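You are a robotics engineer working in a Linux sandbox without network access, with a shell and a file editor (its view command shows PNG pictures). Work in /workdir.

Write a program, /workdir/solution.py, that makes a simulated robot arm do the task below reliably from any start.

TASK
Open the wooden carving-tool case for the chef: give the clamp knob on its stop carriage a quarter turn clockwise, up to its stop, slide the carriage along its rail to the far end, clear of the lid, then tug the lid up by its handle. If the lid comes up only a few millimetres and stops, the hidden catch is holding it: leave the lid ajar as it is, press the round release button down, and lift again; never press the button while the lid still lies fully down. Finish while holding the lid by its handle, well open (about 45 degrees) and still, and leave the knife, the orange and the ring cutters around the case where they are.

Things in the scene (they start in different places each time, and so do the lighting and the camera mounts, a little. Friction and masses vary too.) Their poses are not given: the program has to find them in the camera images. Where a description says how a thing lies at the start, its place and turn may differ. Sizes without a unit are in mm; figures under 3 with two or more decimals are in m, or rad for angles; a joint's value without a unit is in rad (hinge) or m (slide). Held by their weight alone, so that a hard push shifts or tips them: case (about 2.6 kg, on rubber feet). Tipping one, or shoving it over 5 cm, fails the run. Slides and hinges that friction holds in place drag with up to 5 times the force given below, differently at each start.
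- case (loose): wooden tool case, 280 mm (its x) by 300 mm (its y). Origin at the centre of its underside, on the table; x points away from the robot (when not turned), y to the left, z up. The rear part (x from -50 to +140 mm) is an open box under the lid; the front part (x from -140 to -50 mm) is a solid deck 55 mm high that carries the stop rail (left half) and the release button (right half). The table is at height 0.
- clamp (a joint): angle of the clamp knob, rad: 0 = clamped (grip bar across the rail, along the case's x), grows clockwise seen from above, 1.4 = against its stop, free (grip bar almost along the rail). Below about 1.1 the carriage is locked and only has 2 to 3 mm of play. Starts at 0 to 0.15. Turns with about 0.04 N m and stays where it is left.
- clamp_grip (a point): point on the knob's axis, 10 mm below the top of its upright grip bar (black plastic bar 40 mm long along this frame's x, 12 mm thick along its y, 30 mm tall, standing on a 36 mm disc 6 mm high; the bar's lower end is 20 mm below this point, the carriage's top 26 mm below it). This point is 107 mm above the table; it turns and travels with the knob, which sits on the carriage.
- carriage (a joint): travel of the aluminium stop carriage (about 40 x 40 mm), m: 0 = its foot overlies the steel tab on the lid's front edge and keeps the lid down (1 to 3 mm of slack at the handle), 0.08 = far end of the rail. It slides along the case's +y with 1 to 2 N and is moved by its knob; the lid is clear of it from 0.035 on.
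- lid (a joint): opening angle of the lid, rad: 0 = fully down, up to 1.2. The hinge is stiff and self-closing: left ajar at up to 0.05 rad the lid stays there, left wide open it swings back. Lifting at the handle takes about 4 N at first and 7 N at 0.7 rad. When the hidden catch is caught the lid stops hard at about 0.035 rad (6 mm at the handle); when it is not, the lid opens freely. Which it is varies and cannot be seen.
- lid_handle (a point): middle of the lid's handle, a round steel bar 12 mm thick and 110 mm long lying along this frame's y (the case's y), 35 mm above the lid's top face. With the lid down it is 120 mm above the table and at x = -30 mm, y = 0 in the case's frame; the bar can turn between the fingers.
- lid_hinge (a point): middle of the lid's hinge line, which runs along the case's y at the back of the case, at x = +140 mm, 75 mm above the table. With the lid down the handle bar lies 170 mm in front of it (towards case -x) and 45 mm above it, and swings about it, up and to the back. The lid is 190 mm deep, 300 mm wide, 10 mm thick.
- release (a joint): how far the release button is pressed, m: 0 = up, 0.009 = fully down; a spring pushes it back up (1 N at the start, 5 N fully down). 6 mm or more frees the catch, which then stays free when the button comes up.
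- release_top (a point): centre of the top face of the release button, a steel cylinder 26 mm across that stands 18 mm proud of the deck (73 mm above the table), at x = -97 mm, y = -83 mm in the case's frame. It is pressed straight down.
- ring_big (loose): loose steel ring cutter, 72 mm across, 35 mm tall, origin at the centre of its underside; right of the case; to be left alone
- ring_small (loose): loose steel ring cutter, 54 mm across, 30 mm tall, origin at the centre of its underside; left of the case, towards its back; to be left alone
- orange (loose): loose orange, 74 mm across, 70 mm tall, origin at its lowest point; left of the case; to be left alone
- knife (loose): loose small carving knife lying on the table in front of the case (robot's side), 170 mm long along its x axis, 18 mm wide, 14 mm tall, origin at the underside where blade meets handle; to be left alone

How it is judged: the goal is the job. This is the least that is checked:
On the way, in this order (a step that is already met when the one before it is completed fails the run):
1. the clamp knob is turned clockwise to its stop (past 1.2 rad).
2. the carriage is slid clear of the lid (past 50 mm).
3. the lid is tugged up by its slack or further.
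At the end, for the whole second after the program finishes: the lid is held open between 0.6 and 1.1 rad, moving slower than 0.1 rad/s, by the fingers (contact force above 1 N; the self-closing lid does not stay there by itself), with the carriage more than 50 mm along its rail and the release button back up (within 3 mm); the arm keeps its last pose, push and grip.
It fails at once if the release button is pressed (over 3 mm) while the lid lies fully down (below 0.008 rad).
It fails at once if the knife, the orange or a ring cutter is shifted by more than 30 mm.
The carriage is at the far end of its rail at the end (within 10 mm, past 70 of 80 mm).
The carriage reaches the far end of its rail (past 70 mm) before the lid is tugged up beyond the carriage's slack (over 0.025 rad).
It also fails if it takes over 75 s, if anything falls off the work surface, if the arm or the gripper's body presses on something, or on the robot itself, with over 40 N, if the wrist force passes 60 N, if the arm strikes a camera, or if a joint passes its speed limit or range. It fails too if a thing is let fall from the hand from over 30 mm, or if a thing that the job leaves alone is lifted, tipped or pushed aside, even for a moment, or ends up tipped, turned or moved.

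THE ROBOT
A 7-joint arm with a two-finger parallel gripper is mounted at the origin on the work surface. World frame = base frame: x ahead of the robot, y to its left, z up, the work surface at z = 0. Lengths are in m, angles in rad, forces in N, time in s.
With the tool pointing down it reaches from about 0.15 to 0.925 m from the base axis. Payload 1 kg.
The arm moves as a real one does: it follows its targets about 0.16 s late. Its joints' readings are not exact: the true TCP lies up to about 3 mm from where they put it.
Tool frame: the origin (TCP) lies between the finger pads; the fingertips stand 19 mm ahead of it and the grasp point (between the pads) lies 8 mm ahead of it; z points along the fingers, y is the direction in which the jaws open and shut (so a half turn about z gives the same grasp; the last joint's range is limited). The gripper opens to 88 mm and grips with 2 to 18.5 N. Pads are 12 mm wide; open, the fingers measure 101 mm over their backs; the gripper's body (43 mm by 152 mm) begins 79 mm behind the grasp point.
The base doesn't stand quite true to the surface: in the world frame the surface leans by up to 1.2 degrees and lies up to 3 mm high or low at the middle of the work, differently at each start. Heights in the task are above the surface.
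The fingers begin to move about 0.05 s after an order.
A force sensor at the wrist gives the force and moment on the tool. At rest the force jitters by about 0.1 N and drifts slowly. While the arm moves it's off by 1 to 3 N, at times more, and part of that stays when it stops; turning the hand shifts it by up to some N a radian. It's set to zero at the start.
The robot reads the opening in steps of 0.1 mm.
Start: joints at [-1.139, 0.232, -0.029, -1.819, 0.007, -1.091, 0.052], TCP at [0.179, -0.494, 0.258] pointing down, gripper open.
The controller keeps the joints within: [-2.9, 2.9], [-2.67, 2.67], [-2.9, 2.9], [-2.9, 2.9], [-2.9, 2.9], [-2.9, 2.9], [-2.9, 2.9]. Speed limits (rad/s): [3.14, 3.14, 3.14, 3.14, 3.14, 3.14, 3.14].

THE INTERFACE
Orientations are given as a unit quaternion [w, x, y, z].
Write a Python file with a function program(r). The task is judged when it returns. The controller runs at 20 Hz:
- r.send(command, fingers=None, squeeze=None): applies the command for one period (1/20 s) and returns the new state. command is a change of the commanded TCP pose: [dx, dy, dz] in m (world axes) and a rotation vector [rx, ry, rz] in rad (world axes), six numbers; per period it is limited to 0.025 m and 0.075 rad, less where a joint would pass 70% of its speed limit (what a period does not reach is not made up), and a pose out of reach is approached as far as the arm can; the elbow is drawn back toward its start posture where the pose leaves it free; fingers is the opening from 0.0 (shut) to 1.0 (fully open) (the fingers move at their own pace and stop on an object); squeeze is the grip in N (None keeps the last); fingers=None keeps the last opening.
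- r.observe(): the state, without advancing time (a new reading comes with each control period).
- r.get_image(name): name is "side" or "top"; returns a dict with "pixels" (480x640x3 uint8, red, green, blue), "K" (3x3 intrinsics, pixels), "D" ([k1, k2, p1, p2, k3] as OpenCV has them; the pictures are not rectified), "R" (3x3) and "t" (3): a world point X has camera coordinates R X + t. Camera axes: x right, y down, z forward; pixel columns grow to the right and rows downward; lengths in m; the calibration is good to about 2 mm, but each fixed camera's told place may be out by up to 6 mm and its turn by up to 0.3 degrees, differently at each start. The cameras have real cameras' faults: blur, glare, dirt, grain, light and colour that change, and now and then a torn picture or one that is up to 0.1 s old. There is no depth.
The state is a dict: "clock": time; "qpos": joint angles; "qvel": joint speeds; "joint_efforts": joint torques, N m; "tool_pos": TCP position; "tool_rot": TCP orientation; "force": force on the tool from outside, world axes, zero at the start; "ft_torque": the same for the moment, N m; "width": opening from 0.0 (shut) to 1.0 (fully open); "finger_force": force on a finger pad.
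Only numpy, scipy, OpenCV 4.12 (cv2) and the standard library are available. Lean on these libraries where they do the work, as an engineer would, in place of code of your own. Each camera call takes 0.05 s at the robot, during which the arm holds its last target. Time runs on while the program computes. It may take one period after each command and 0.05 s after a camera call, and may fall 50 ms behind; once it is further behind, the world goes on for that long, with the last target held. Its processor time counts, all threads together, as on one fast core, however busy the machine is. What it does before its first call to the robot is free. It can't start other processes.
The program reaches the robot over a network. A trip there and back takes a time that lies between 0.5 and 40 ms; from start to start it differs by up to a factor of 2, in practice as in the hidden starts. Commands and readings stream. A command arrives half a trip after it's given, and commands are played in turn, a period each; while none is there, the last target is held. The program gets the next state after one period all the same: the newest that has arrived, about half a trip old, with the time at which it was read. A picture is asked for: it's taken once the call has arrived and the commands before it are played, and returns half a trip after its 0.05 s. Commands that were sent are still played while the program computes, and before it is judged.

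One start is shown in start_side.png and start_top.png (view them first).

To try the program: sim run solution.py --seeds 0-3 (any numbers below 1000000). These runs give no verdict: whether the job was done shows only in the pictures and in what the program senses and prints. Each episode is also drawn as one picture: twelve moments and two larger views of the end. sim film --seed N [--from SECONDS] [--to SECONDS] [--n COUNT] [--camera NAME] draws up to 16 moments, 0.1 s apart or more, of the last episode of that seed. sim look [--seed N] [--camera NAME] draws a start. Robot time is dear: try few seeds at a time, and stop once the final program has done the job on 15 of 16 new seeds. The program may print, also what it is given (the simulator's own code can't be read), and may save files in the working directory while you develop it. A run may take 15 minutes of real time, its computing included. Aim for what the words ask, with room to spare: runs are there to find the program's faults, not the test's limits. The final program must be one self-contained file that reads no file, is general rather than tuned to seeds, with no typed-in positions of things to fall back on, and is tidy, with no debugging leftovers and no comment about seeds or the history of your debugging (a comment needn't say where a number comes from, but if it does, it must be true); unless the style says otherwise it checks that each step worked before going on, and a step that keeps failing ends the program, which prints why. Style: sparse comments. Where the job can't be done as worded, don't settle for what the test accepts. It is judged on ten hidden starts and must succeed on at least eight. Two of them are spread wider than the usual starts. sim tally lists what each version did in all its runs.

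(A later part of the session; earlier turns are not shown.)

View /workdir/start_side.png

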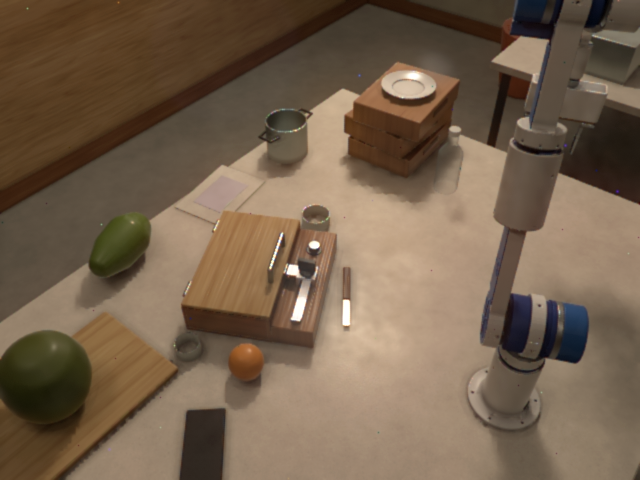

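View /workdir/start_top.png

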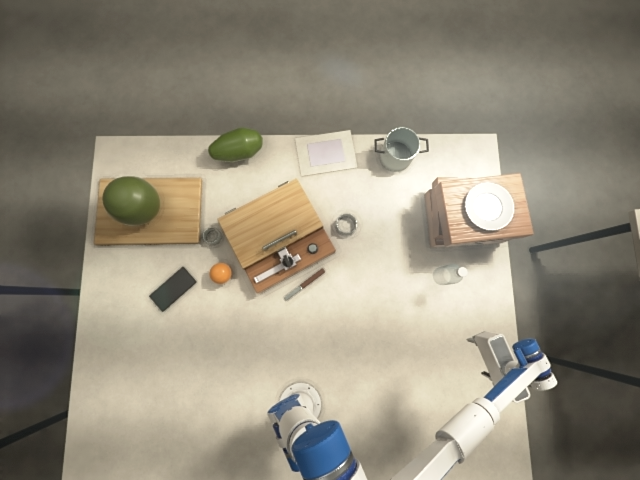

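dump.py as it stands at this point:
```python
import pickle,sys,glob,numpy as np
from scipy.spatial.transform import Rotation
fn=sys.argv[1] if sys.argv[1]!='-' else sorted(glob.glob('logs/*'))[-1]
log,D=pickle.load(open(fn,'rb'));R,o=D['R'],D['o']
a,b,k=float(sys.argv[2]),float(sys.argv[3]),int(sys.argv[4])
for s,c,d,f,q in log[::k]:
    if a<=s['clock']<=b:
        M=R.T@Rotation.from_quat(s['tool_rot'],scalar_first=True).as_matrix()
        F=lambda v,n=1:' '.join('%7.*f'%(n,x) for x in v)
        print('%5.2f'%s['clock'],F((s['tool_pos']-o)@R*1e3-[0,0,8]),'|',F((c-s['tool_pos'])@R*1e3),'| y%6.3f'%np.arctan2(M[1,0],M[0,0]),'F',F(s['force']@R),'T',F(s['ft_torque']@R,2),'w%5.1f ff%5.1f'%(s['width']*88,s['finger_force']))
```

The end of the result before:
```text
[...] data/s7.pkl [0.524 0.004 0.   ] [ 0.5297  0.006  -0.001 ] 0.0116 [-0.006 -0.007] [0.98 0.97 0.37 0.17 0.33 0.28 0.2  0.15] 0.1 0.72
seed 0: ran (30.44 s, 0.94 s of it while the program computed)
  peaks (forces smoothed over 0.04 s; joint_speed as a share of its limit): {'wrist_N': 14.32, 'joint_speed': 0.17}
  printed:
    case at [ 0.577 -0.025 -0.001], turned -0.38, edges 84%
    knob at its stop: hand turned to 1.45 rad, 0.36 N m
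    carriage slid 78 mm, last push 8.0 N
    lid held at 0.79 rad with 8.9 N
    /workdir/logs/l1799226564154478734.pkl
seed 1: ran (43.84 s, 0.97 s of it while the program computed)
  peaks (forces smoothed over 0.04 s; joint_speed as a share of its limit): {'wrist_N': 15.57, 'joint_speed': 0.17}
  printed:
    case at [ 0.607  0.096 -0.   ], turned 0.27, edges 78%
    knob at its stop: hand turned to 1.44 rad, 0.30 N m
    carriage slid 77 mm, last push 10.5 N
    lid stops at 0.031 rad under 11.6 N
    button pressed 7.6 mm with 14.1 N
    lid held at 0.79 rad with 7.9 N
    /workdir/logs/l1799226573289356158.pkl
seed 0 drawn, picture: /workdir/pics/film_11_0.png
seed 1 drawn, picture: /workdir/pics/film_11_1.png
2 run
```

View /workdir/pics/film_11_1.png

```bash
cd /workdir; python3 dump.py logs/l1799226573289356158.pkl 6 44 4
```

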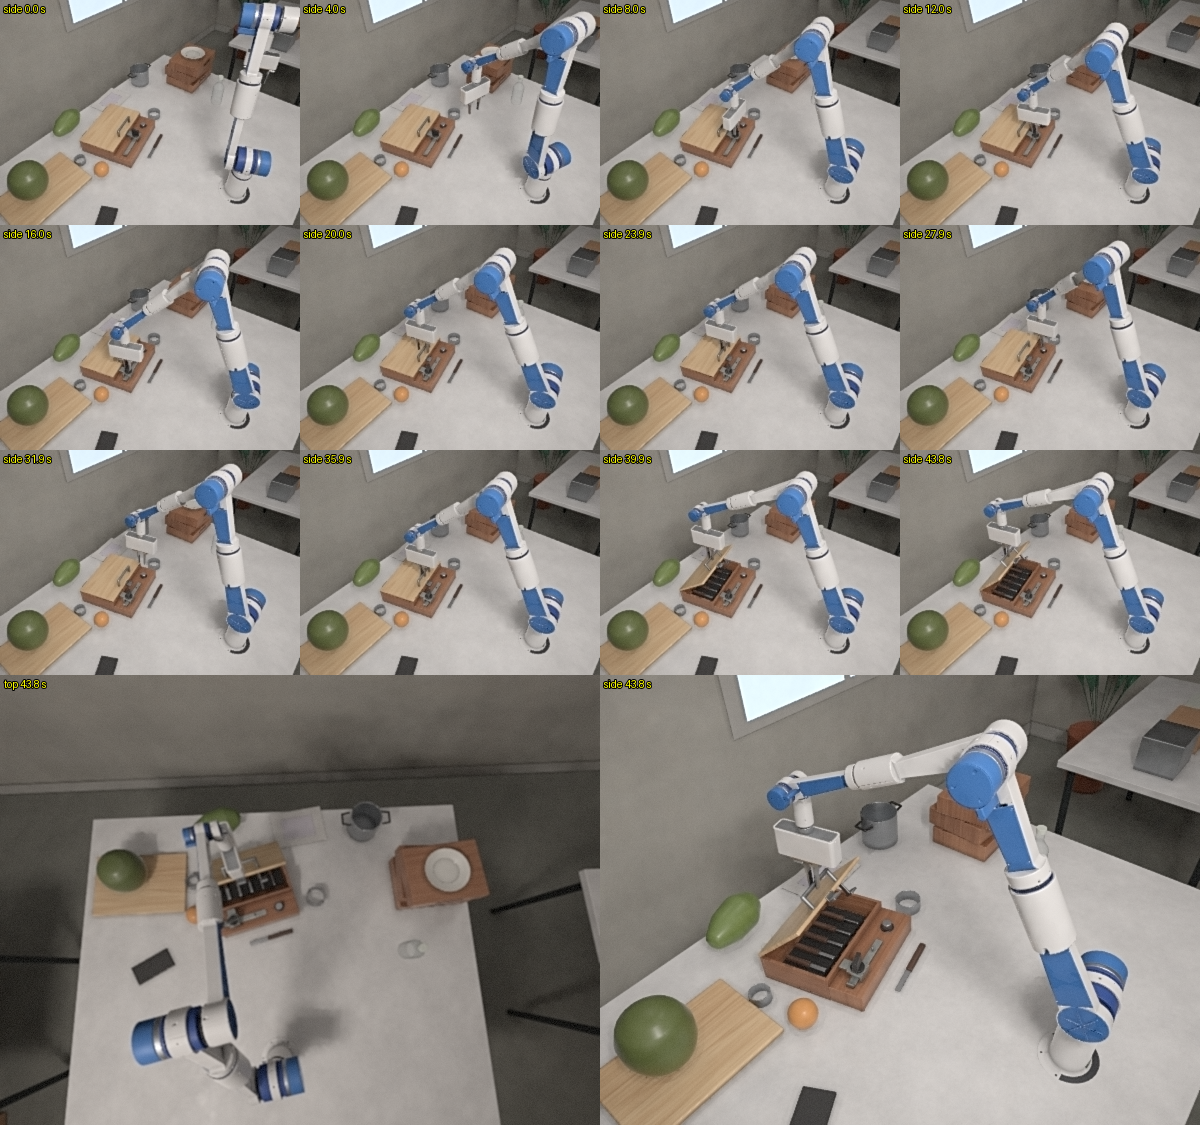

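```text
 6.15   -98.8     9.9   159.2 |    -1.2     0.2   -10.8 | y-0.075 F     1.0     1.6    -0.0 T    0.01   -0.01    0.03 w 44.9 ff  0.0
 6.35   -99.5     9.9   148.0 |    -0.5     0.1   -12.7 | y-0.075 F     0.1     1.3    -0.5 T    0.00    0.01    0.02 w 44.9 ff  0.0
 6.55   -99.9     9.9   134.8 |    -0.1     0.1   -12.3 | y-0.075 F     1.0     2.4     0.6 T   -0.00   -0.01    0.03 w 44.9 ff  0.0
 6.75  -100.0    10.0   122.2 |     0.0     0.1    -9.4 | y-0.075 F     1.1     1.1     0.3 T    0.01   -0.00    0.02 w 44.9 ff  0.0
 6.95  -100.1    10.0   113.0 |     0.1     0.1    -4.0 | y-0.075 F     0.2     1.8     0.2 T   -0.01   -0.02    0.03 w 44.9 ff  0.0
 7.15  -100.3     9.9   109.3 |     0.3     0.1    -0.3 | y-0.075 F     0.7     1.6     0.2 T    0.00   -0.01    0.04 w 44.9 ff  0.0
 7.35  -101.2    10.0   108.5 |     1.1     0.0     0.4 | y-0.075 F     0.2     1.1     0.1 T    0.01    0.01    0.02 w 44.9 ff  0.0
 7.55  -100.5    10.0   108.8 |     0.5     0.1     0.1 | y-0.075 F     0.4     1.2     0.1 T    0.00    0.00    0.01 w 39.8 ff  0.0
 7.75  -100.9     5.1   108.9 |     0.9     4.9     0.0 | y-0.081 F     1.0    -3.9    -0.7 T   -0.81   -0.09    0.08 w 12.0 ff  5.0
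 7.95  -100.9     5.1   108.9 |     0.4     2.5     0.0 | y-0.080 F     1.0    -3.9    -0.6 T   -0.91   -0.02    0.06 w 12.0 ff  5.0
 8.15  -100.9     5.1   108.9 |     0.2     1.1     0.0 | y-0.078 F     0.9    -3.5    -0.4 T   -0.86    0.01    0.06 w 12.0 ff  5.0
 8.35  -100.9     5.0   108.9 |     0.1     0.5     0.0 | y-0.076 F     0.7    -3.8    -0.7 T   -0.94    0.01    0.06 w 11.8 ff 18.5
 8.55  -100.9     5.0   108.9 |     0.0     0.2     0.0 | y-0.075 F     0.9    -3.6    -0.7 T   -0.93    0.00    0.02 w 11.8 ff 18.5
 8.75  -100.9     5.0   108.9 |    -0.0     0.1     0.0 | y-0.082 F     1.2    -3.8    -1.2 T   -0.96   -0.01    0.13 w 11.8 ff 18.5
 8.95  -100.9     5.3   108.9 |    -0.0    -0.2     0.0 | y-0.169 F     0.3    -3.1    -1.7 T   -0.86    0.02    0.17 w 11.8 ff 18.5
 9.15  -100.8     5.7   108.9 |    -0.1    -0.3     0.0 | y-0.285 F     0.9    -3.1    -0.3 T   -0.83   -0.00    0.15 w 11.8 ff 18.6
 9.35  -100.7     6.1   108.9 |    -0.1    -0.4     0.0 | y-0.405 F     0.3    -3.5    -0.9 T   -0.81    0.01    0.17 w 11.8 ff 18.6
 9.55  -100.5     6.5   108.9 |    -0.2    -0.4     0.0 | y-0.525 F     1.5    -2.6    -0.8 T   -0.84   -0.01    0.15 w 11.8 ff 18.6
 9.75  -100.3     6.8   108.9 |    -0.2    -0.4     0.0 | y-0.645 F     1.0    -3.2    -0.5 T   -0.87   -0.03    0.15 w 11.8 ff 18.6
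 9.95  -100.1     7.1   108.9 |    -0.3    -0.4     0.0 | y-0.764 F     1.1    -3.6    -2.1 T   -0.90   -0.05    0.15 w 11.8 ff 18.6
10.15   -99.8     7.4   108.9 |    -0.3    -0.4     0.0 | y-0.884 F     1.6    -4.0    -0.6 T   -0.94   -0.07    0.13 w 11.8 ff 18.6
10.35   -99.5     7.7   108.9 |    -0.4    -0.3     0.1 | y-1.004 F     1.8    -4.6    -1.5 T   -0.96   -0.08    0.16 w 11.8 ff 18.6
10.55   -99.1     7.9   108.9 |    -0.4    -0.3     0.1 | y-1.124 F     1.4    -4.9    -2.8 T   -0.98   -0.09    0.14 w 11.8 ff 18.6
10.75   -98.8     8.1   108.9 |    -0.4    -0.2     0.1 | y-1.218 F     1.7    -4.2    -2.4 T   -1.00   -0.10    0.15 w 11.8 ff 18.6
10.95   -98.6     8.2   108.9 |    -0.3    -0.1     0.0 | y-1.276 F     2.5    -4.0    -2.4 T   -1.01   -0.19    0.15 w 11.8 ff 18.6
11.15   -98.5     8.2   108.9 |    -0.2    -0.1     0.0 | y-1.327 F     2.3    -4.6    -3.5 T   -1.02   -0.20    0.15 w 11.8 ff 18.6
11.35   -98.3     8.2   108.9 |    -0.2    -0.0     0.0 | y-1.378 F     2.6    -4.0    -3.0 T   -1.03   -0.19    0.16 w 11.8 ff 18.6
11.55   -98.1     8.3   108.9 |    -0.2    -0.0     0.1 | y-1.427 F     1.9    -4.8    -2.4 T   -1.04   -0.18    0.23 w 11.8 ff 18.7
11.75   -98.1     8.4   108.9 |    -0.1    -0.1     0.1 | y-1.468 F     1.9    -4.2    -2.9 T   -0.91   -0.21    0.39 w 12.0 ff 19.5
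11.95   -97.9     8.4   108.8 |    -0.2     0.1     0.1 | y-1.451 F     0.0    -4.3     0.3 T   -0.85    0.13    0.26 w 12.0 ff 18.9
12.15   -98.0     8.4   108.9 |    -0.0     2.2     0.1 | y-1.439 F     0.5    -4.6    -1.2 T   -0.96    0.06    0.17 w 12.0 ff 18.6
12.35   -98.0     9.6   108.9 |    -0.0     5.5     0.1 | y-1.439 F     1.4    -5.8    -2.1 T   -1.13   -0.05    0.16 w 12.0 ff 18.6
12.55   -98.0    13.2   108.9 |    -0.0     7.9     0.1 | y-1.440 F     1.7    -5.4    -1.4 T   -1.12   -0.09    0.20 w 12.0 ff 18.6
12.75   -98.0    18.6   108.9 |    -0.0     8.5     0.1 | y-1.441 F     0.6    -5.8    -1.5 T   -1.13   -0.10    0.19 w 12.0 ff 18.7
12.95   -98.0    24.5   108.9 |    -0.0     8.6     0.0 | y-1.441 F     1.8    -5.2    -1.4 T   -1.15   -0.12    0.19 w 12.0 ff 18.7
13.15   -98.0    30.5   108.9 |    -0.0     8.6     0.0 | y-1.441 F     1.3    -4.9    -1.6 T   -1.13   -0.12    0.18 w 12.0 ff 18.7
13.35   -98.0    36.5   108.9 |    -0.0     8.6     0.0 | y-1.441 F     2.0    -5.6    -2.1 T   -1.15   -0.12    0.19 w 12.0 ff 18.7
13.55   -97.9    42.5   109.0 |    -0.1     8.7     0.0 | y-1.441 F     1.6    -5.2    -1.5 T   -1.12   -0.11    0.18 w 12.0 ff 18.7
13.75   -97.9    48.5   108.9 |    -0.0     8.7     0.0 | y-1.441 F     2.0    -5.7    -1.6 T   -1.12   -0.14    0.19 w 12.0 ff 18.7
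13.95   -97.9    54.4   109.0 |    -0.1     8.7    -0.0 | y-1.441 F     1.1    -5.0    -1.9 T   -1.14   -0.14    0.20 w 12.0 ff 18.7
14.15   -97.9    60.4   109.0 |    -0.1     8.7    -0.0 | y-1.441 F     2.1    -5.6    -1.4 T   -1.14   -0.12    0.18 w 12.0 ff 18.7
14.35   -97.9    66.4   109.0 |    -0.0     8.7    -0.0 | y-1.441 F     1.2    -5.6    -1.2 T   -1.14   -0.12    0.19 w 12.0 ff 18.7
14.55   -97.9    72.4   109.0 |    -0.1     7.7    -0.0 | y-1.441 F     1.3    -4.9    -1.6 T   -1.14   -0.13    0.20 w 12.0 ff 18.7
14.75   -97.8    77.0   109.0 |    -0.0     4.9    -0.0 | y-1.441 F     1.7    -5.6    -1.5 T   -1.12   -0.12    0.20 w 12.0 ff 18.7
14.95   -97.8    79.1   109.0 |    -0.0     4.6    -0.0 | y-1.441 F     1.1    -5.3    -1.4 T   -1.12   -0.12    0.19 w 12.0 ff 18.7
15.15   -97.8    80.8   109.0 |    -0.0     4.7    -0.0 | y-1.441 F     1.0    -5.8    -1.3 T   -1.13   -0.11    0.19 w 12.0 ff 18.7
15.35   -97.8    82.6   109.0 |    -0.0     4.7    -0.1 | y-1.441 F     1.6    -5.7    -1.2 T   -1.11   -0.10    0.19 w 12.0 ff 18.7
15.55   -97.8    84.4   109.0 |    -0.0     4.7    -0.0 | y-1.441 F     1.2    -5.4    -1.2 T   -1.13   -0.10    0.19 w 12.0 ff 18.7
15.75   -97.8    85.7   109.0 |    -0.0     5.2    -0.0 | y-1.442 F     1.3    -6.2    -1.8 T   -1.30   -0.15    0.21 w 12.0 ff 18.7
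15.95   -97.8    85.8   109.0 |     0.0     6.9    -0.0 | y-1.443 F     1.6    -8.1    -2.0 T   -1.60   -0.22    0.21 w 12.0 ff 18.7
16.15   -97.8    85.9   109.0 |    -0.0     5.7    -0.0 | y-1.445 F     2.0    -9.8    -2.4 T   -1.90   -0.30    0.23 w 12.0 ff 18.8
16.35   -97.8    85.8   109.0 |    -0.0     1.5    -0.0 | y-1.443 F     1.3    -7.8    -1.8 T   -1.53   -0.19    0.20 w 12.0 ff 18.7
16.55   -97.9    88.0   108.9 |     0.1    -1.2     0.1 | y-1.441 F    -0.1     0.2    -0.4 T    0.01   -0.01    0.02 w 17.1 ff  0.0
16.75   -97.8    89.3   109.0 |    -0.1    -2.5    -0.1 | y-1.435 F    -0.2     0.4     0.5 T   -0.01    0.01   -0.00 w 43.6 ff  0.0
16.95   -97.9    88.7   108.9 |     0.1    -1.8     4.2 | y-1.434 F    -0.2     0.0     0.3 T    0.01    0.02   -0.01 w 44.9 ff  0.0
17.15   -99.6    87.7   114.4 |     1.8    -0.8    22.6 | y-1.435 F     1.0     0.9    -0.7 T   -0.01    0.01    0.00 w 44.9 ff  0.0
17.35   -98.1    87.0   138.3 |     0.2    -0.2    22.5 | y-1.436 F    -0.0    -0.5    -1.5 T   -0.01    0.00   -0.00 w 44.9 ff  0.0
17.55   -97.3    86.4   160.2 |     1.9    -2.7     4.8 | y-1.438 F     0.7     0.7    -0.7 T   -0.01    0.00   -0.01 w 44.9 ff  0.0
17.75   -94.0    82.3   165.6 |    14.3   -19.2    -0.6 | y-1.443 F    -0.3     1.0     0.7 T   -0.00    0.00   -0.00 w 44.9 ff  0.0
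17.95   -78.1    61.4   165.5 |    21.1   -28.1    -0.5 | y-1.474 F     0.2     0.5    -0.9 T    0.01    0.00   -0.01 w 44.9 ff  0.0
18.15   -56.0    32.0   165.0 |    19.3   -25.4    -0.0 | y-1.517 F     0.7     0.8    -0.2 T    0.00   -0.01    0.01 w 44.9 ff  0.0
18.35   -36.7     6.4   164.8 |     8.9   -11.4     0.1 | y-1.554 F     0.8     0.3     0.4 T   -0.01   -0.02    0.00 w 44.9 ff  0.0
18.55   -29.1    -5.4   164.9 |     1.3     0.4     0.1 | y-1.572 F    -0.2     0.1     0.5 T   -0.02    0.01    0.01 w 44.9 ff  0.0
18.75   -28.3    -5.3   164.9 |     0.5     0.3     0.0 | y-1.571 F     0.1    -0.2     0.3 T   -0.00   -0.00    0.01 w 44.9 ff  0.0
18.95   -27.9    -4.9   164.7 |     0.1    -0.0    -0.1 | y-1.571 F     0.3    -0.2    -0.3 T    0.00   -0.01   -0.01 w 44.9 ff  0.0
19.15   -27.2    -5.0   164.6 |    -0.6     0.1    -5.8 | y-1.571 F    -0.2    -0.6    -0.5 T   -0.03    0.00    0.00 w 44.9 ff  0.0
19.35   -27.2    -5.1   159.1 |    -0.6     0.1   -11.3 | y-1.571 F     0.0     0.2    -0.3 T    0.00    0.00    0.01 w 44.9 ff  0.0
19.55   -27.7    -5.1   147.4 |    -0.1     0.1   -12.3 | y-1.571 F     0.0    -0.1    -0.4 T   -0.00    0.03    0.01 w 44.9 ff  0.0
19.75   -27.9    -5.1   134.7 |     0.1     0.1   -10.6 | y-1.571 F    -0.5    -0.9     0.1 T    0.00   -0.02   -0.01 w 44.9 ff  0.0
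19.95   -27.9    -5.0   124.1 |     0.1     0.1    -5.9 | y-1.571 F     0.1     0.1    -0.0 T    0.00    0.01    0.00 w 44.9 ff  0.0
20.15   -27.9    -5.1   118.8 |     0.2     0.1    -0.8 | y-1.571 F    -0.2     0.3     0.0 T   -0.00   -0.01    0.02 w 44.9 ff  0.0
20.35   -27.8    -5.1   118.1 |    -0.0     0.1    -0.2 | y-1.571 F     0.1    -0.0    -0.1 T    0.00    0.00    0.01 w 44.9 ff  0.0
20.55   -27.8    -5.1   117.9 |     0.0     0.1     0.1 | y-1.571 F     0.0    -0.0    -0.1 T    0.02   -0.01   -0.00 w 44.8 ff  0.0
20.75   -27.9    -5.1   117.6 |     0.1     0.1     0.3 | y-1.571 F    -0.0    -0.2    -0.0 T   -0.00   -0.00    0.00 w 14.1 ff  0.0
20.95   -27.0    -5.1   117.7 |    -0.5     0.1     0.3 | y-1.571 F     2.5    -0.6    -0.9 T   -0.06   -0.44   -0.01 w 11.7 ff  5.0
21.15   -27.0    -5.0   117.7 |    -0.2     0.0     0.3 | y-1.571 F     3.5    -0.5    -0.5 T   -0.07   -0.57    0.01 w 11.7 ff  5.0
21.35   -27.0    -5.0   117.7 |    -0.1     0.0     0.3 | y-1.571 F     4.1    -0.5    -1.4 T   -0.08   -0.71   -0.02 w 11.2 ff 18.5
21.55   -27.0    -5.0   117.7 |    -0.0     0.0     0.3 | y-1.571 F     4.5    -0.4    -2.3 T   -0.11   -0.75   -0.00 w 11.2 ff 18.5
21.75   -27.0    -5.0   117.7 |     0.1     0.0     0.9 | y-1.571 F     4.6    -0.7    -3.5 T   -0.10   -0.74   -0.01 w 11.2 ff 18.5
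21.95   -27.0    -5.0   117.9 |     0.5     0.0     2.1 | y-1.571 F     6.2    -1.1    -6.2 T   -0.16   -1.03   -0.01 w 11.2 ff 18.5
22.15   -26.7    -5.1   119.0 |     0.5     0.0     2.3 | y-1.571 F     6.7    -1.0    -6.5 T   -0.18   -1.09   -0.01 w 11.2 ff 18.5
22.35   -26.3    -5.0   120.2 |     0.5     0.0     2.4 | y-1.571 F     6.8    -1.3    -6.5 T   -0.19   -1.11   -0.00 w 11.2 ff 18.5
22.55   -26.0    -5.1   121.4 |     0.5     0.0     2.4 | y-1.571 F     7.1    -1.1    -7.1 T   -0.21   -1.13    0.00 w 11.2 ff 18.5
22.75   -25.7    -5.0   122.5 |     0.5     0.0     2.5 | y-1.571 F     7.5    -1.2    -7.4 T   -0.20   -1.13    0.00 w 11.2 ff 18.5
22.95   -25.5    -5.0   123.2 |     0.7     0.0     2.9 | y-1.571 F     8.4    -1.1    -9.2 T   -0.25   -1.23   -0.01 w 11.2 ff 18.5
23.15   -26.4    -4.9   123.3 |     1.9    -0.1     3.6 | y-1.571 F     6.4    -1.0   -10.7 T   -0.22   -1.04   -0.01 w 11.2 ff 18.5
23.35   -27.0    -4.8   123.4 |     2.6    -0.3     4.1 | y-1.571 F     5.9    -1.0   -11.8 T   -0.21   -0.97    0.00 w 11.2 ff 18.5
23.55   -27.4    -4.7   123.5 |     3.1    -0.3     4.4 | y-1.571 F     5.9    -0.9   -12.7 T   -0.22   -0.89   -0.01 w 11.2 ff 18.5
23.75   -27.6    -4.6   123.6 |     3.5    -0.4     4.7 | y-1.571 F     5.6    -0.9   -13.5 T   -0.19   -0.85    0.00 w 11.2 ff 18.5
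23.95   -27.8    -4.6   123.6 |     3.7    -0.4     4.8 | y-1.571 F     5.6    -0.6   -14.0 T   -0.20   -0.80   -0.00 w 11.2 ff 18.5
24.15   -27.9    -4.6   123.6 |     3.8    -0.4     2.9 | y-1.571 F     5.0    -0.9   -13.9 T   -0.19   -0.73   -0.01 w 11.2 ff 18.5
24.35   -27.8    -4.6   123.6 |     3.7    -0.4     1.1 | y-1.571 F     1.1    -0.2   -10.9 T   -0.03   -0.07    0.01 w 11.2 ff 18.5
24.55   -24.0    -5.4   126.4 |    -0.1     0.3    -1.7 | y-1.571 F     0.4    -0.2    -0.4 T   -0.00   -0.00   -0.01 w 24.1 ff  0.0
24.75   -22.9    -5.7   127.2 |    -1.2     0.7    -2.5 | y-1.571 F     0.3     0.2    -0.2 T    0.00    0.01   -0.01 w 44.5 ff  0.0
24.95   -22.9    -5.3   127.0 |    -1.2     0.3     6.4 | y-1.571 F     0.2     0.1    -0.1 T   -0.00    0.00    0.01 w 44.9 ff  0.0
25.15   -25.6    -5.0   133.7 |     1.5     0.0    22.6 | y-1.571 F     1.0     0.3    -0.1 T   -0.01    0.01   -0.01 w 44.9 ff  0.0
25.35   -23.9    -5.2   156.1 |    -0.9    -0.7     8.8 | y-1.571 F    -0.2     0.2    -0.1 T    0.01    0.01    0.03 w 44.9 ff  0.0
25.55   -24.8    -7.1   165.0 |   -14.0   -15.2    -0.0 | y-1.569 F     0.4    -0.4    -0.9 T    0.01    0.01    0.01 w 23.2 ff  0.0
25.75   -39.8   -23.1   164.9 |   -22.7   -27.1     0.1 | y-1.568 F     0.4     0.4    -1.3 T    0.03   -0.02    0.01 w  0.7 ff  0.0
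25.95   -63.7   -51.6   165.1 |   -21.2   -24.7    -0.1 | y-1.571 F     0.6     0.5     1.2 T    0.02   -0.00    0.01 w  0.4 ff  0.0
26.15   -84.9   -76.7   165.2 |    -9.9   -11.2    -0.2 | y-1.572 F    -0.0    -0.9    -0.6 T   -0.01    0.01    0.00 w  0.4 ff  0.0
26.35   -93.9   -87.2   165.1 |    -0.9    -0.8    -0.2 | y-1.572 F     0.2    -0.4    -0.3 T   -0.02    0.01   -0.00 w  0.4 ff  0.0
26.55   -94.8   -88.2   165.0 |    -0.0     0.2    -0.0 | y-1.572 F    -0.1    -0.2    -0.2 T    0.01   -0.00    0.01 w  0.4 ff  0.0
26.75   -95.1   -88.7   165.0 |     0.3     0.7    -0.3 | y-1.572 F    -0.1    -0.0    -0.0 T    0.00   -0.00   -0.00 w  0.4 ff  0.0
26.95   -94.8   -88.3   164.7 |     0.0     0.3    -5.1 | y-1.571 F     0.2     0.3     0.2 T    0.01    0.00    0.01 w  0.4 ff  0.0
27.15   -94.6   -88.2   159.9 |    -0.2     0.2   -10.7 | y-1.571 F     0.0    -0.7     0.2 T   -0.00   -0.00   -0.00 w  0.4 ff  0.0
27.35   -94.8   -88.1   148.7 |     0.0     0.2   -13.0 | y-1.571 F    -0.3     0.0     0.4 T   -0.01    0.00   -0.01 w  0.4 ff  0.0
27.55   -94.9   -88.2   135.1 |     0.1     0.2   -13.9 | y-1.571 F     0.5    -0.9     0.1 T   -0.02   -0.01    0.01 w  0.4 ff  0.0
27.75   -94.9   -88.1   120.7 |     0.1     0.1   -12.9 | y-1.571 F    -0.5     0.6     0.2 T    0.00    0.01   -0.00 w  0.4 ff  0.0
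27.95   -94.9   -88.1   107.5 |     0.1     0.1   -10.1 | y-1.571 F    -0.3    -0.5    -0.1 T    0.01    0.02    0.00 w  0.4 ff  0.0
28.15   -94.9   -88.1    97.5 |     0.1     0.1    -5.3 | y-1.571 F     0.6     0.8    -0.0 T    0.00   -0.01    0.02 w  0.4 ff  0.0
28.35   -94.9   -88.0    92.7 |     0.1     0.1    -0.7 | y-1.571 F     0.5    -0.2    -0.1 T    0.00    0.00   -0.01 w  0.4 ff  0.0
28.55   -94.8   -88.0    92.2 |    -0.0     0.0    -0.2 | y-1.571 F    -0.1    -0.4     0.0 T   -0.01    0.00    0.02 w  0.4 ff  0.0
28.75   -94.8   -88.0    92.1 |    -0.0     0.1    -1.0 | y-1.571 F     0.2    -0.2     0.1 T    0.02    0.01    0.01 w  0.4 ff  0.0
28.95   -94.8   -88.0    91.0 |     0.0     0.1    -1.7 | y-1.571 F     0.1     0.3    -0.0 T   -0.01   -0.02   -0.01 w  0.4 ff  0.0
29.15   -94.9   -88.1    89.2 |     0.1     0.1    -1.7 | y-1.571 F     0.5     0.3    -0.2 T    0.01    0.00    0.02 w  0.4 ff  0.0
29.35   -94.9   -88.1    87.4 |     0.1     0.1    -1.8 | y-1.571 F    -0.0     0.0    -0.0 T   -0.00   -0.01   -0.03 w  0.4 ff  0.0
29.55   -94.9   -88.1    85.6 |     0.1     0.1    -1.8 | y-1.571 F     0.2     0.3     0.8 T    0.01    0.02    0.01 w  0.4 ff  0.3
29.75   -94.9   -88.1    84.0 |     0.1     0.1    -1.9 | y-1.571 F    -0.4     0.2     1.6 T    0.05    0.09    0.00 w  0.4 ff  0.7
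29.95   -94.8   -88.1    82.4 |     0.0     0.1    -2.1 | y-1.571 F    -0.7     0.6     2.8 T    0.08    0.23    0.00 w  0.4 ff  1.5
30.15   -94.9   -88.1    80.5 |     0.1     0.1    -2.0 | y-1.571 F    -1.7     0.8     4.2 T    0.13    0.28   -0.00 w  0.4 ff  1.9
30.35   -94.9   -88.1    78.6 |     0.1     0.1    -1.9 | y-1.571 F    -1.3     0.8     4.5 T    0.13    0.34   -0.00 w  0.4 ff  2.2
30.55   -94.9   -88.1    77.2 |     0.1     0.1    -2.3 | y-1.571 F    -2.6     1.8     8.2 T    0.27    0.57   -0.02 w  0.4 ff  4.0
30.75   -94.8   -88.1    76.4 |     0.0     0.1    -2.0 | y-1.571 F    -4.6     2.7    13.1 T    0.44    0.89   -0.00 w  0.4 ff  6.6
30.95   -94.8   -88.1    76.4 |     0.0     0.1    -0.8 | y-1.571 F    -4.9     2.9    14.3 T    0.47    1.02   -0.00 w  0.4 ff  7.2
31.15   -95.0   -88.0    77.4 |     0.2     0.1    20.4 | y-1.571 F    -0.2     0.6     4.2 T    0.03    0.07    0.00 w  0.4 ff  2.4
31.35   -96.5   -87.4    97.5 |     1.8    -0.6    35.6 | y-1.571 F     0.1     0.2     0.8 T    0.00   -0.01    0.00 w  0.4 ff  0.0
31.55   -95.6   -87.5   131.7 |     0.8    -0.5    28.9 | y-1.570 F     0.2     0.5     0.1 T   -0.01   -0.00    0.00 w  0.4 ff  0.0
31.75   -94.9   -87.8   157.7 |     2.7     3.0     7.2 | y-1.570 F    -0.3    -0.3     0.6 T   -0.00   -0.01    0.01 w  0.7 ff  0.0
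31.95   -91.4   -84.0   164.6 |    16.2    19.8     0.4 | y-1.574 F    -0.4     0.6    -0.2 T   -0.01    0.00   -0.00 w 31.3 ff  0.0
32.15   -74.0   -63.5   165.5 |    22.4    27.9    -0.5 | y-1.573 F     0.1    -0.5    -1.0 T   -0.00    0.00   -0.02 w 44.8 ff  0.0
32.35   -50.8   -34.8   165.1 |    18.8    23.0    -0.1 | y-1.570 F    -0.9     0.7     0.6 T   -0.01   -0.01    0.00 w 44.9 ff  0.0
32.55   -32.4   -12.1   164.9 |     6.0     7.2     0.1 | y-1.569 F     0.1     0.4    -0.3 T    0.02   -0.00   -0.00 w 44.9 ff  0.0
32.75   -27.0    -5.5   164.9 |     0.6     0.6     0.1 | y-1.570 F    -0.5    -0.0     0.5 T   -0.01    0.00   -0.00 w 44.9 ff  0.0
32.95   -26.5    -5.0   165.0 |     0.2     0.0    -0.1 | y-1.570 F    -0.2     0.3     0.5 T    0.00    0.01    0.01 w 44.9 ff  0.0
33.15   -26.3    -4.3   165.0 |    -0.1    -0.6    -1.2 | y-1.570 F    -0.3     0.2     0.2 T    0.01    0.00   -0.00 w 44.9 ff  0.0
33.35   -25.6    -4.8   163.7 |    -0.7    -0.1    -7.8 | y-1.571 F    -0.3     0.0     0.1 T   -0.00    0.00   -0.01 w 44.9 ff  0.0
33.55   -25.7    -5.0   155.7 |    -0.7     0.0   -11.6 | y-1.571 F    -0.5     1.2    -0.3 T   -0.01    0.02   -0.00 w 44.9 ff  0.0
33.75   -26.2    -5.0   143.6 |    -0.1     0.0   -11.4 | y-1.571 F     0.0     0.4    -0.4 T   -0.01   -0.02    0.01 w 44.9 ff  0.0
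33.95   -26.4    -5.0   132.0 |     0.1     0.1    -7.7 | y-1.571 F    -0.0    -0.7    -0.4 T   -0.00    0.00   -0.00 w 44.9 ff  0.0
34.15   -26.5    -5.0   124.7 |     0.2     0.1    -1.6 | y-1.571 F     0.0     0.1    -0.2 T   -0.00   -0.01    0.01 w 44.9 ff  0.0
34.35   -26.3    -5.1   123.4 |    -0.0     0.1    -0.3 | y-1.571 F     0.1    -0.3     0.2 T    0.01    0.00   -0.02 w 44.9 ff  0.0
34.55   -26.3    -5.1   123.3 |    -0.0     0.1    -0.2 | y-1.571 F    -0.1     0.1     0.3 T   -0.02    0.01   -0.01 w 44.9 ff  0.0
34.75   -26.4    -5.1   123.2 |     0.0     0.1    -0.1 | y-1.571 F    -0.1    -0.0     0.3 T    0.00    0.01   -0.01 w 23.2 ff  0.0
34.95   -28.1    -5.1   122.5 |     1.4     0.1     0.7 | y-1.571 F    -2.4     0.2     1.2 T    0.05    0.47    0.01 w 11.7 ff  5.0
35.15   -28.1    -5.1   122.5 |     0.5     0.1     0.7 | y-1.571 F    -3.8     0.5     1.8 T    0.10    0.73    0.00 w 11.7 ff  5.0
35.35   -28.2    -5.1   122.2 |     0.3     0.0     1.0 | y-1.571 F    -4.3     0.7     1.8 T    0.11    0.78    0.00 w 11.2 ff 18.6
35.55   -28.2    -5.1   122.2 |     0.1     0.0     1.0 | y-1.571 F    -3.3     0.4    -0.8 T    0.06    0.57   -0.00 w 11.2 ff 18.5
35.75   -28.2    -5.1   122.2 |     0.2     0.0     1.3 | y-1.571 F    -1.8     0.1    -3.5 T   -0.01    0.34   -0.00 w 11.2 ff 18.5
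35.95   -28.1    -5.1   122.8 |     0.4    -0.0     1.9 | y-1.571 F    -0.5    -0.2    -3.9 T   -0.04    0.09   -0.01 w 11.2 ff 18.5
36.15   -27.6    -5.1   124.4 |     0.3     0.0     1.6 | y-1.571 F     0.6    -0.1    -5.4 T   -0.08   -0.04   -0.02 w 11.2 ff 18.5
36.35   -27.1    -5.1   125.9 |     0.2     0.0     1.2 | y-1.571 F     1.2    -0.5    -5.4 T   -0.08   -0.12   -0.00 w 11.2 ff 18.5
36.55   -26.7    -5.1   127.1 |     0.1     0.0     1.1 | y-1.571 F     1.7    -0.2    -6.2 T   -0.06   -0.17   -0.01 w 11.2 ff 18.5
36.75   -26.3    -5.1   128.3 |     0.1     0.0     1.0 | y-1.571 F     2.4    -0.6    -6.1 T   -0.08   -0.24   -0.01 w 11.2 ff 18.5
36.95   -26.0    -5.1   129.4 |     0.1     0.0     1.0 | y-1.571 F     2.8    -0.8    -6.5 T   -0.11   -0.31   -0.01 w 11.2 ff 18.5
37.15   -25.6    -5.1   130.5 |     0.1     0.0     1.0 | y-1.571 F     3.8    -0.6    -7.2 T   -0.10   -0.40   -0.02 w 11.2 ff 18.5
37.35   -25.2    -5.1   131.5 |     0.4     0.0     0.7 | y-1.571 F     4.2    -0.5    -7.5 T   -0.11   -0.45   -0.01 w 11.2 ff 18.5
37.55   -24.9    -5.1   132.3 |     1.5     0.0     2.4 | y-1.571 F     3.8    -0.3    -7.6 T   -0.10   -0.41   -0.02 w 11.2 ff 18.5
37.75   -24.0    -5.1   134.7 |     2.7     0.1     4.2 | y-1.571 F     2.9     0.1    -7.8 T    0.01   -0.20   -0.01 w 11.2 ff 18.5
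37.95   -22.3    -5.1   138.9 |     3.8     0.1     5.8 | y-1.571 F     0.4     1.5    -6.3 T    0.17    0.02    0.01 w 11.2 ff 18.5
38.15   -19.8    -5.2   144.6 |     4.8     0.2     7.1 | y-1.572 F    -0.6     2.2    -6.0 T    0.26    0.29   -0.01 w 11.2 ff 18.5
38.35   -16.5    -5.2   151.6 |     5.7     0.1     7.9 | y-1.571 F    -2.2     0.3    -4.5 T    0.16    0.68   -0.02 w 11.2 ff 18.5
38.55   -12.3    -5.2   159.5 |     6.6     0.1     8.4 | y-1.571 F    -4.1     1.2    -4.8 T    0.12    1.09   -0.01 w 11.2 ff 18.5
38.75    -7.3    -5.2   167.8 |     7.4     0.2     8.6 | y-1.571 F    -5.5     0.7    -3.3 T    0.13    1.18    0.00 w 11.2 ff 18.5
38.95    -1.6    -5.3   176.3 |     8.0     0.2     8.4 | y-1.571 F    -6.3     1.5    -4.0 T    0.12    1.18   -0.01 w 11.2 ff 18.5
39.15     5.6    -5.3   185.8 |     7.8     0.2     6.9 | y-1.571 F    -4.8     0.4    -5.4 T    0.07    0.94    0.00 w 11.2 ff 18.5
39.35    12.5    -5.3   193.8 |     8.1     0.3     6.2 | y-1.571 F    -6.5     1.4    -3.9 T    0.12    1.27   -0.01 w 11.2 ff 18.5
39.55    19.6    -5.4   201.1 |     8.3     0.3     5.4 | y-1.571 F    -6.4     0.8    -2.7 T    0.10    1.32   -0.00 w 11.2 ff 18.5
39.75    26.7    -5.4   207.7 |     8.1     0.3     4.5 | y-1.571 F    -6.6     1.3    -2.4 T    0.14    1.37    0.00 w 11.2 ff 18.5
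39.95    33.5    -5.4   213.4 |     7.5     0.4     3.4 | y-1.571 F    -6.9    -0.0    -3.0 T    0.11    1.42   -0.00 w 11.2 ff 18.5
40.15    39.6    -5.5   218.1 |     6.6     0.4     2.3 | y-1.571 F    -7.4     1.6    -2.8 T    0.12    1.49   -0.02 w 11.2 ff 18.5
40.35    44.9    -5.5   221.8 |     5.4     0.4     1.2 | y-1.571 F    -7.8     0.5    -1.5 T    0.14    1.51   -0.02 w 11.2 ff 18.5
40.55    48.8    -5.5   224.4 |     3.8     0.5     0.0 | y-1.571 F    -7.6     0.6    -2.6 T    0.12    1.50   -0.01 w 11.2 ff 18.5
40.75    51.1    -5.5   225.8 |     2.1     0.5    -1.0 | y-1.571 F    -7.6     0.9    -1.9 T    0.14    1.51    0.02 w 11.2 ff 18.5
40.95    51.8    -5.5   226.3 |     1.4     0.5    -1.4 | y-1.571 F    -7.5     0.6    -2.1 T    0.13    1.50    0.00 w 11.2 ff 18.5
41.15    51.8    -5.5   226.3 |     1.4     0.5    -1.4 | y-1.571 F    -7.3     0.9    -2.0 T    0.13    1.48   -0.00 w 11.2 ff 18.5
41.35    51.8    -5.5   226.3 |     1.3     0.5    -1.4 | y-1.571 F    -7.2     1.0    -1.8 T    0.12    1.50   -0.02 w 11.2 ff 18.5
41.55    51.8    -5.5   226.3 |     1.3     0.5    -1.4 | y-1.571 F    -7.5     1.0    -1.6 T    0.15    1.53   -0.00 w 11.2 ff 18.5
41.75    51.8    -5.5   226.3 |     1.3     0.5    -1.3 | y-1.571 F    -7.5     0.9    -1.6 T    0.14    1.54    0.01 w 11.2 ff 18.5
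41.95    51.8    -5.5   226.3 |     1.3     0.5    -1.3 | y-1.571 F    -7.5     1.0    -1.7 T    0.14    1.54    0.00 w 11.2 ff 18.5
42.15    51.8    -5.5   226.3 |     1.3     0.5    -1.3 | y-1.571 F    -7.5     1.1    -1.3 T    0.14    1.55    0.02 w 11.2 ff 18.5
42.35    51.8    -5.5   226.3 |     1.3     0.5    -1.3 | y-1.571 F    -7.7     0.9    -1.3 T    0.13    1.57    0.01 w 11.2 ff 18.5
```

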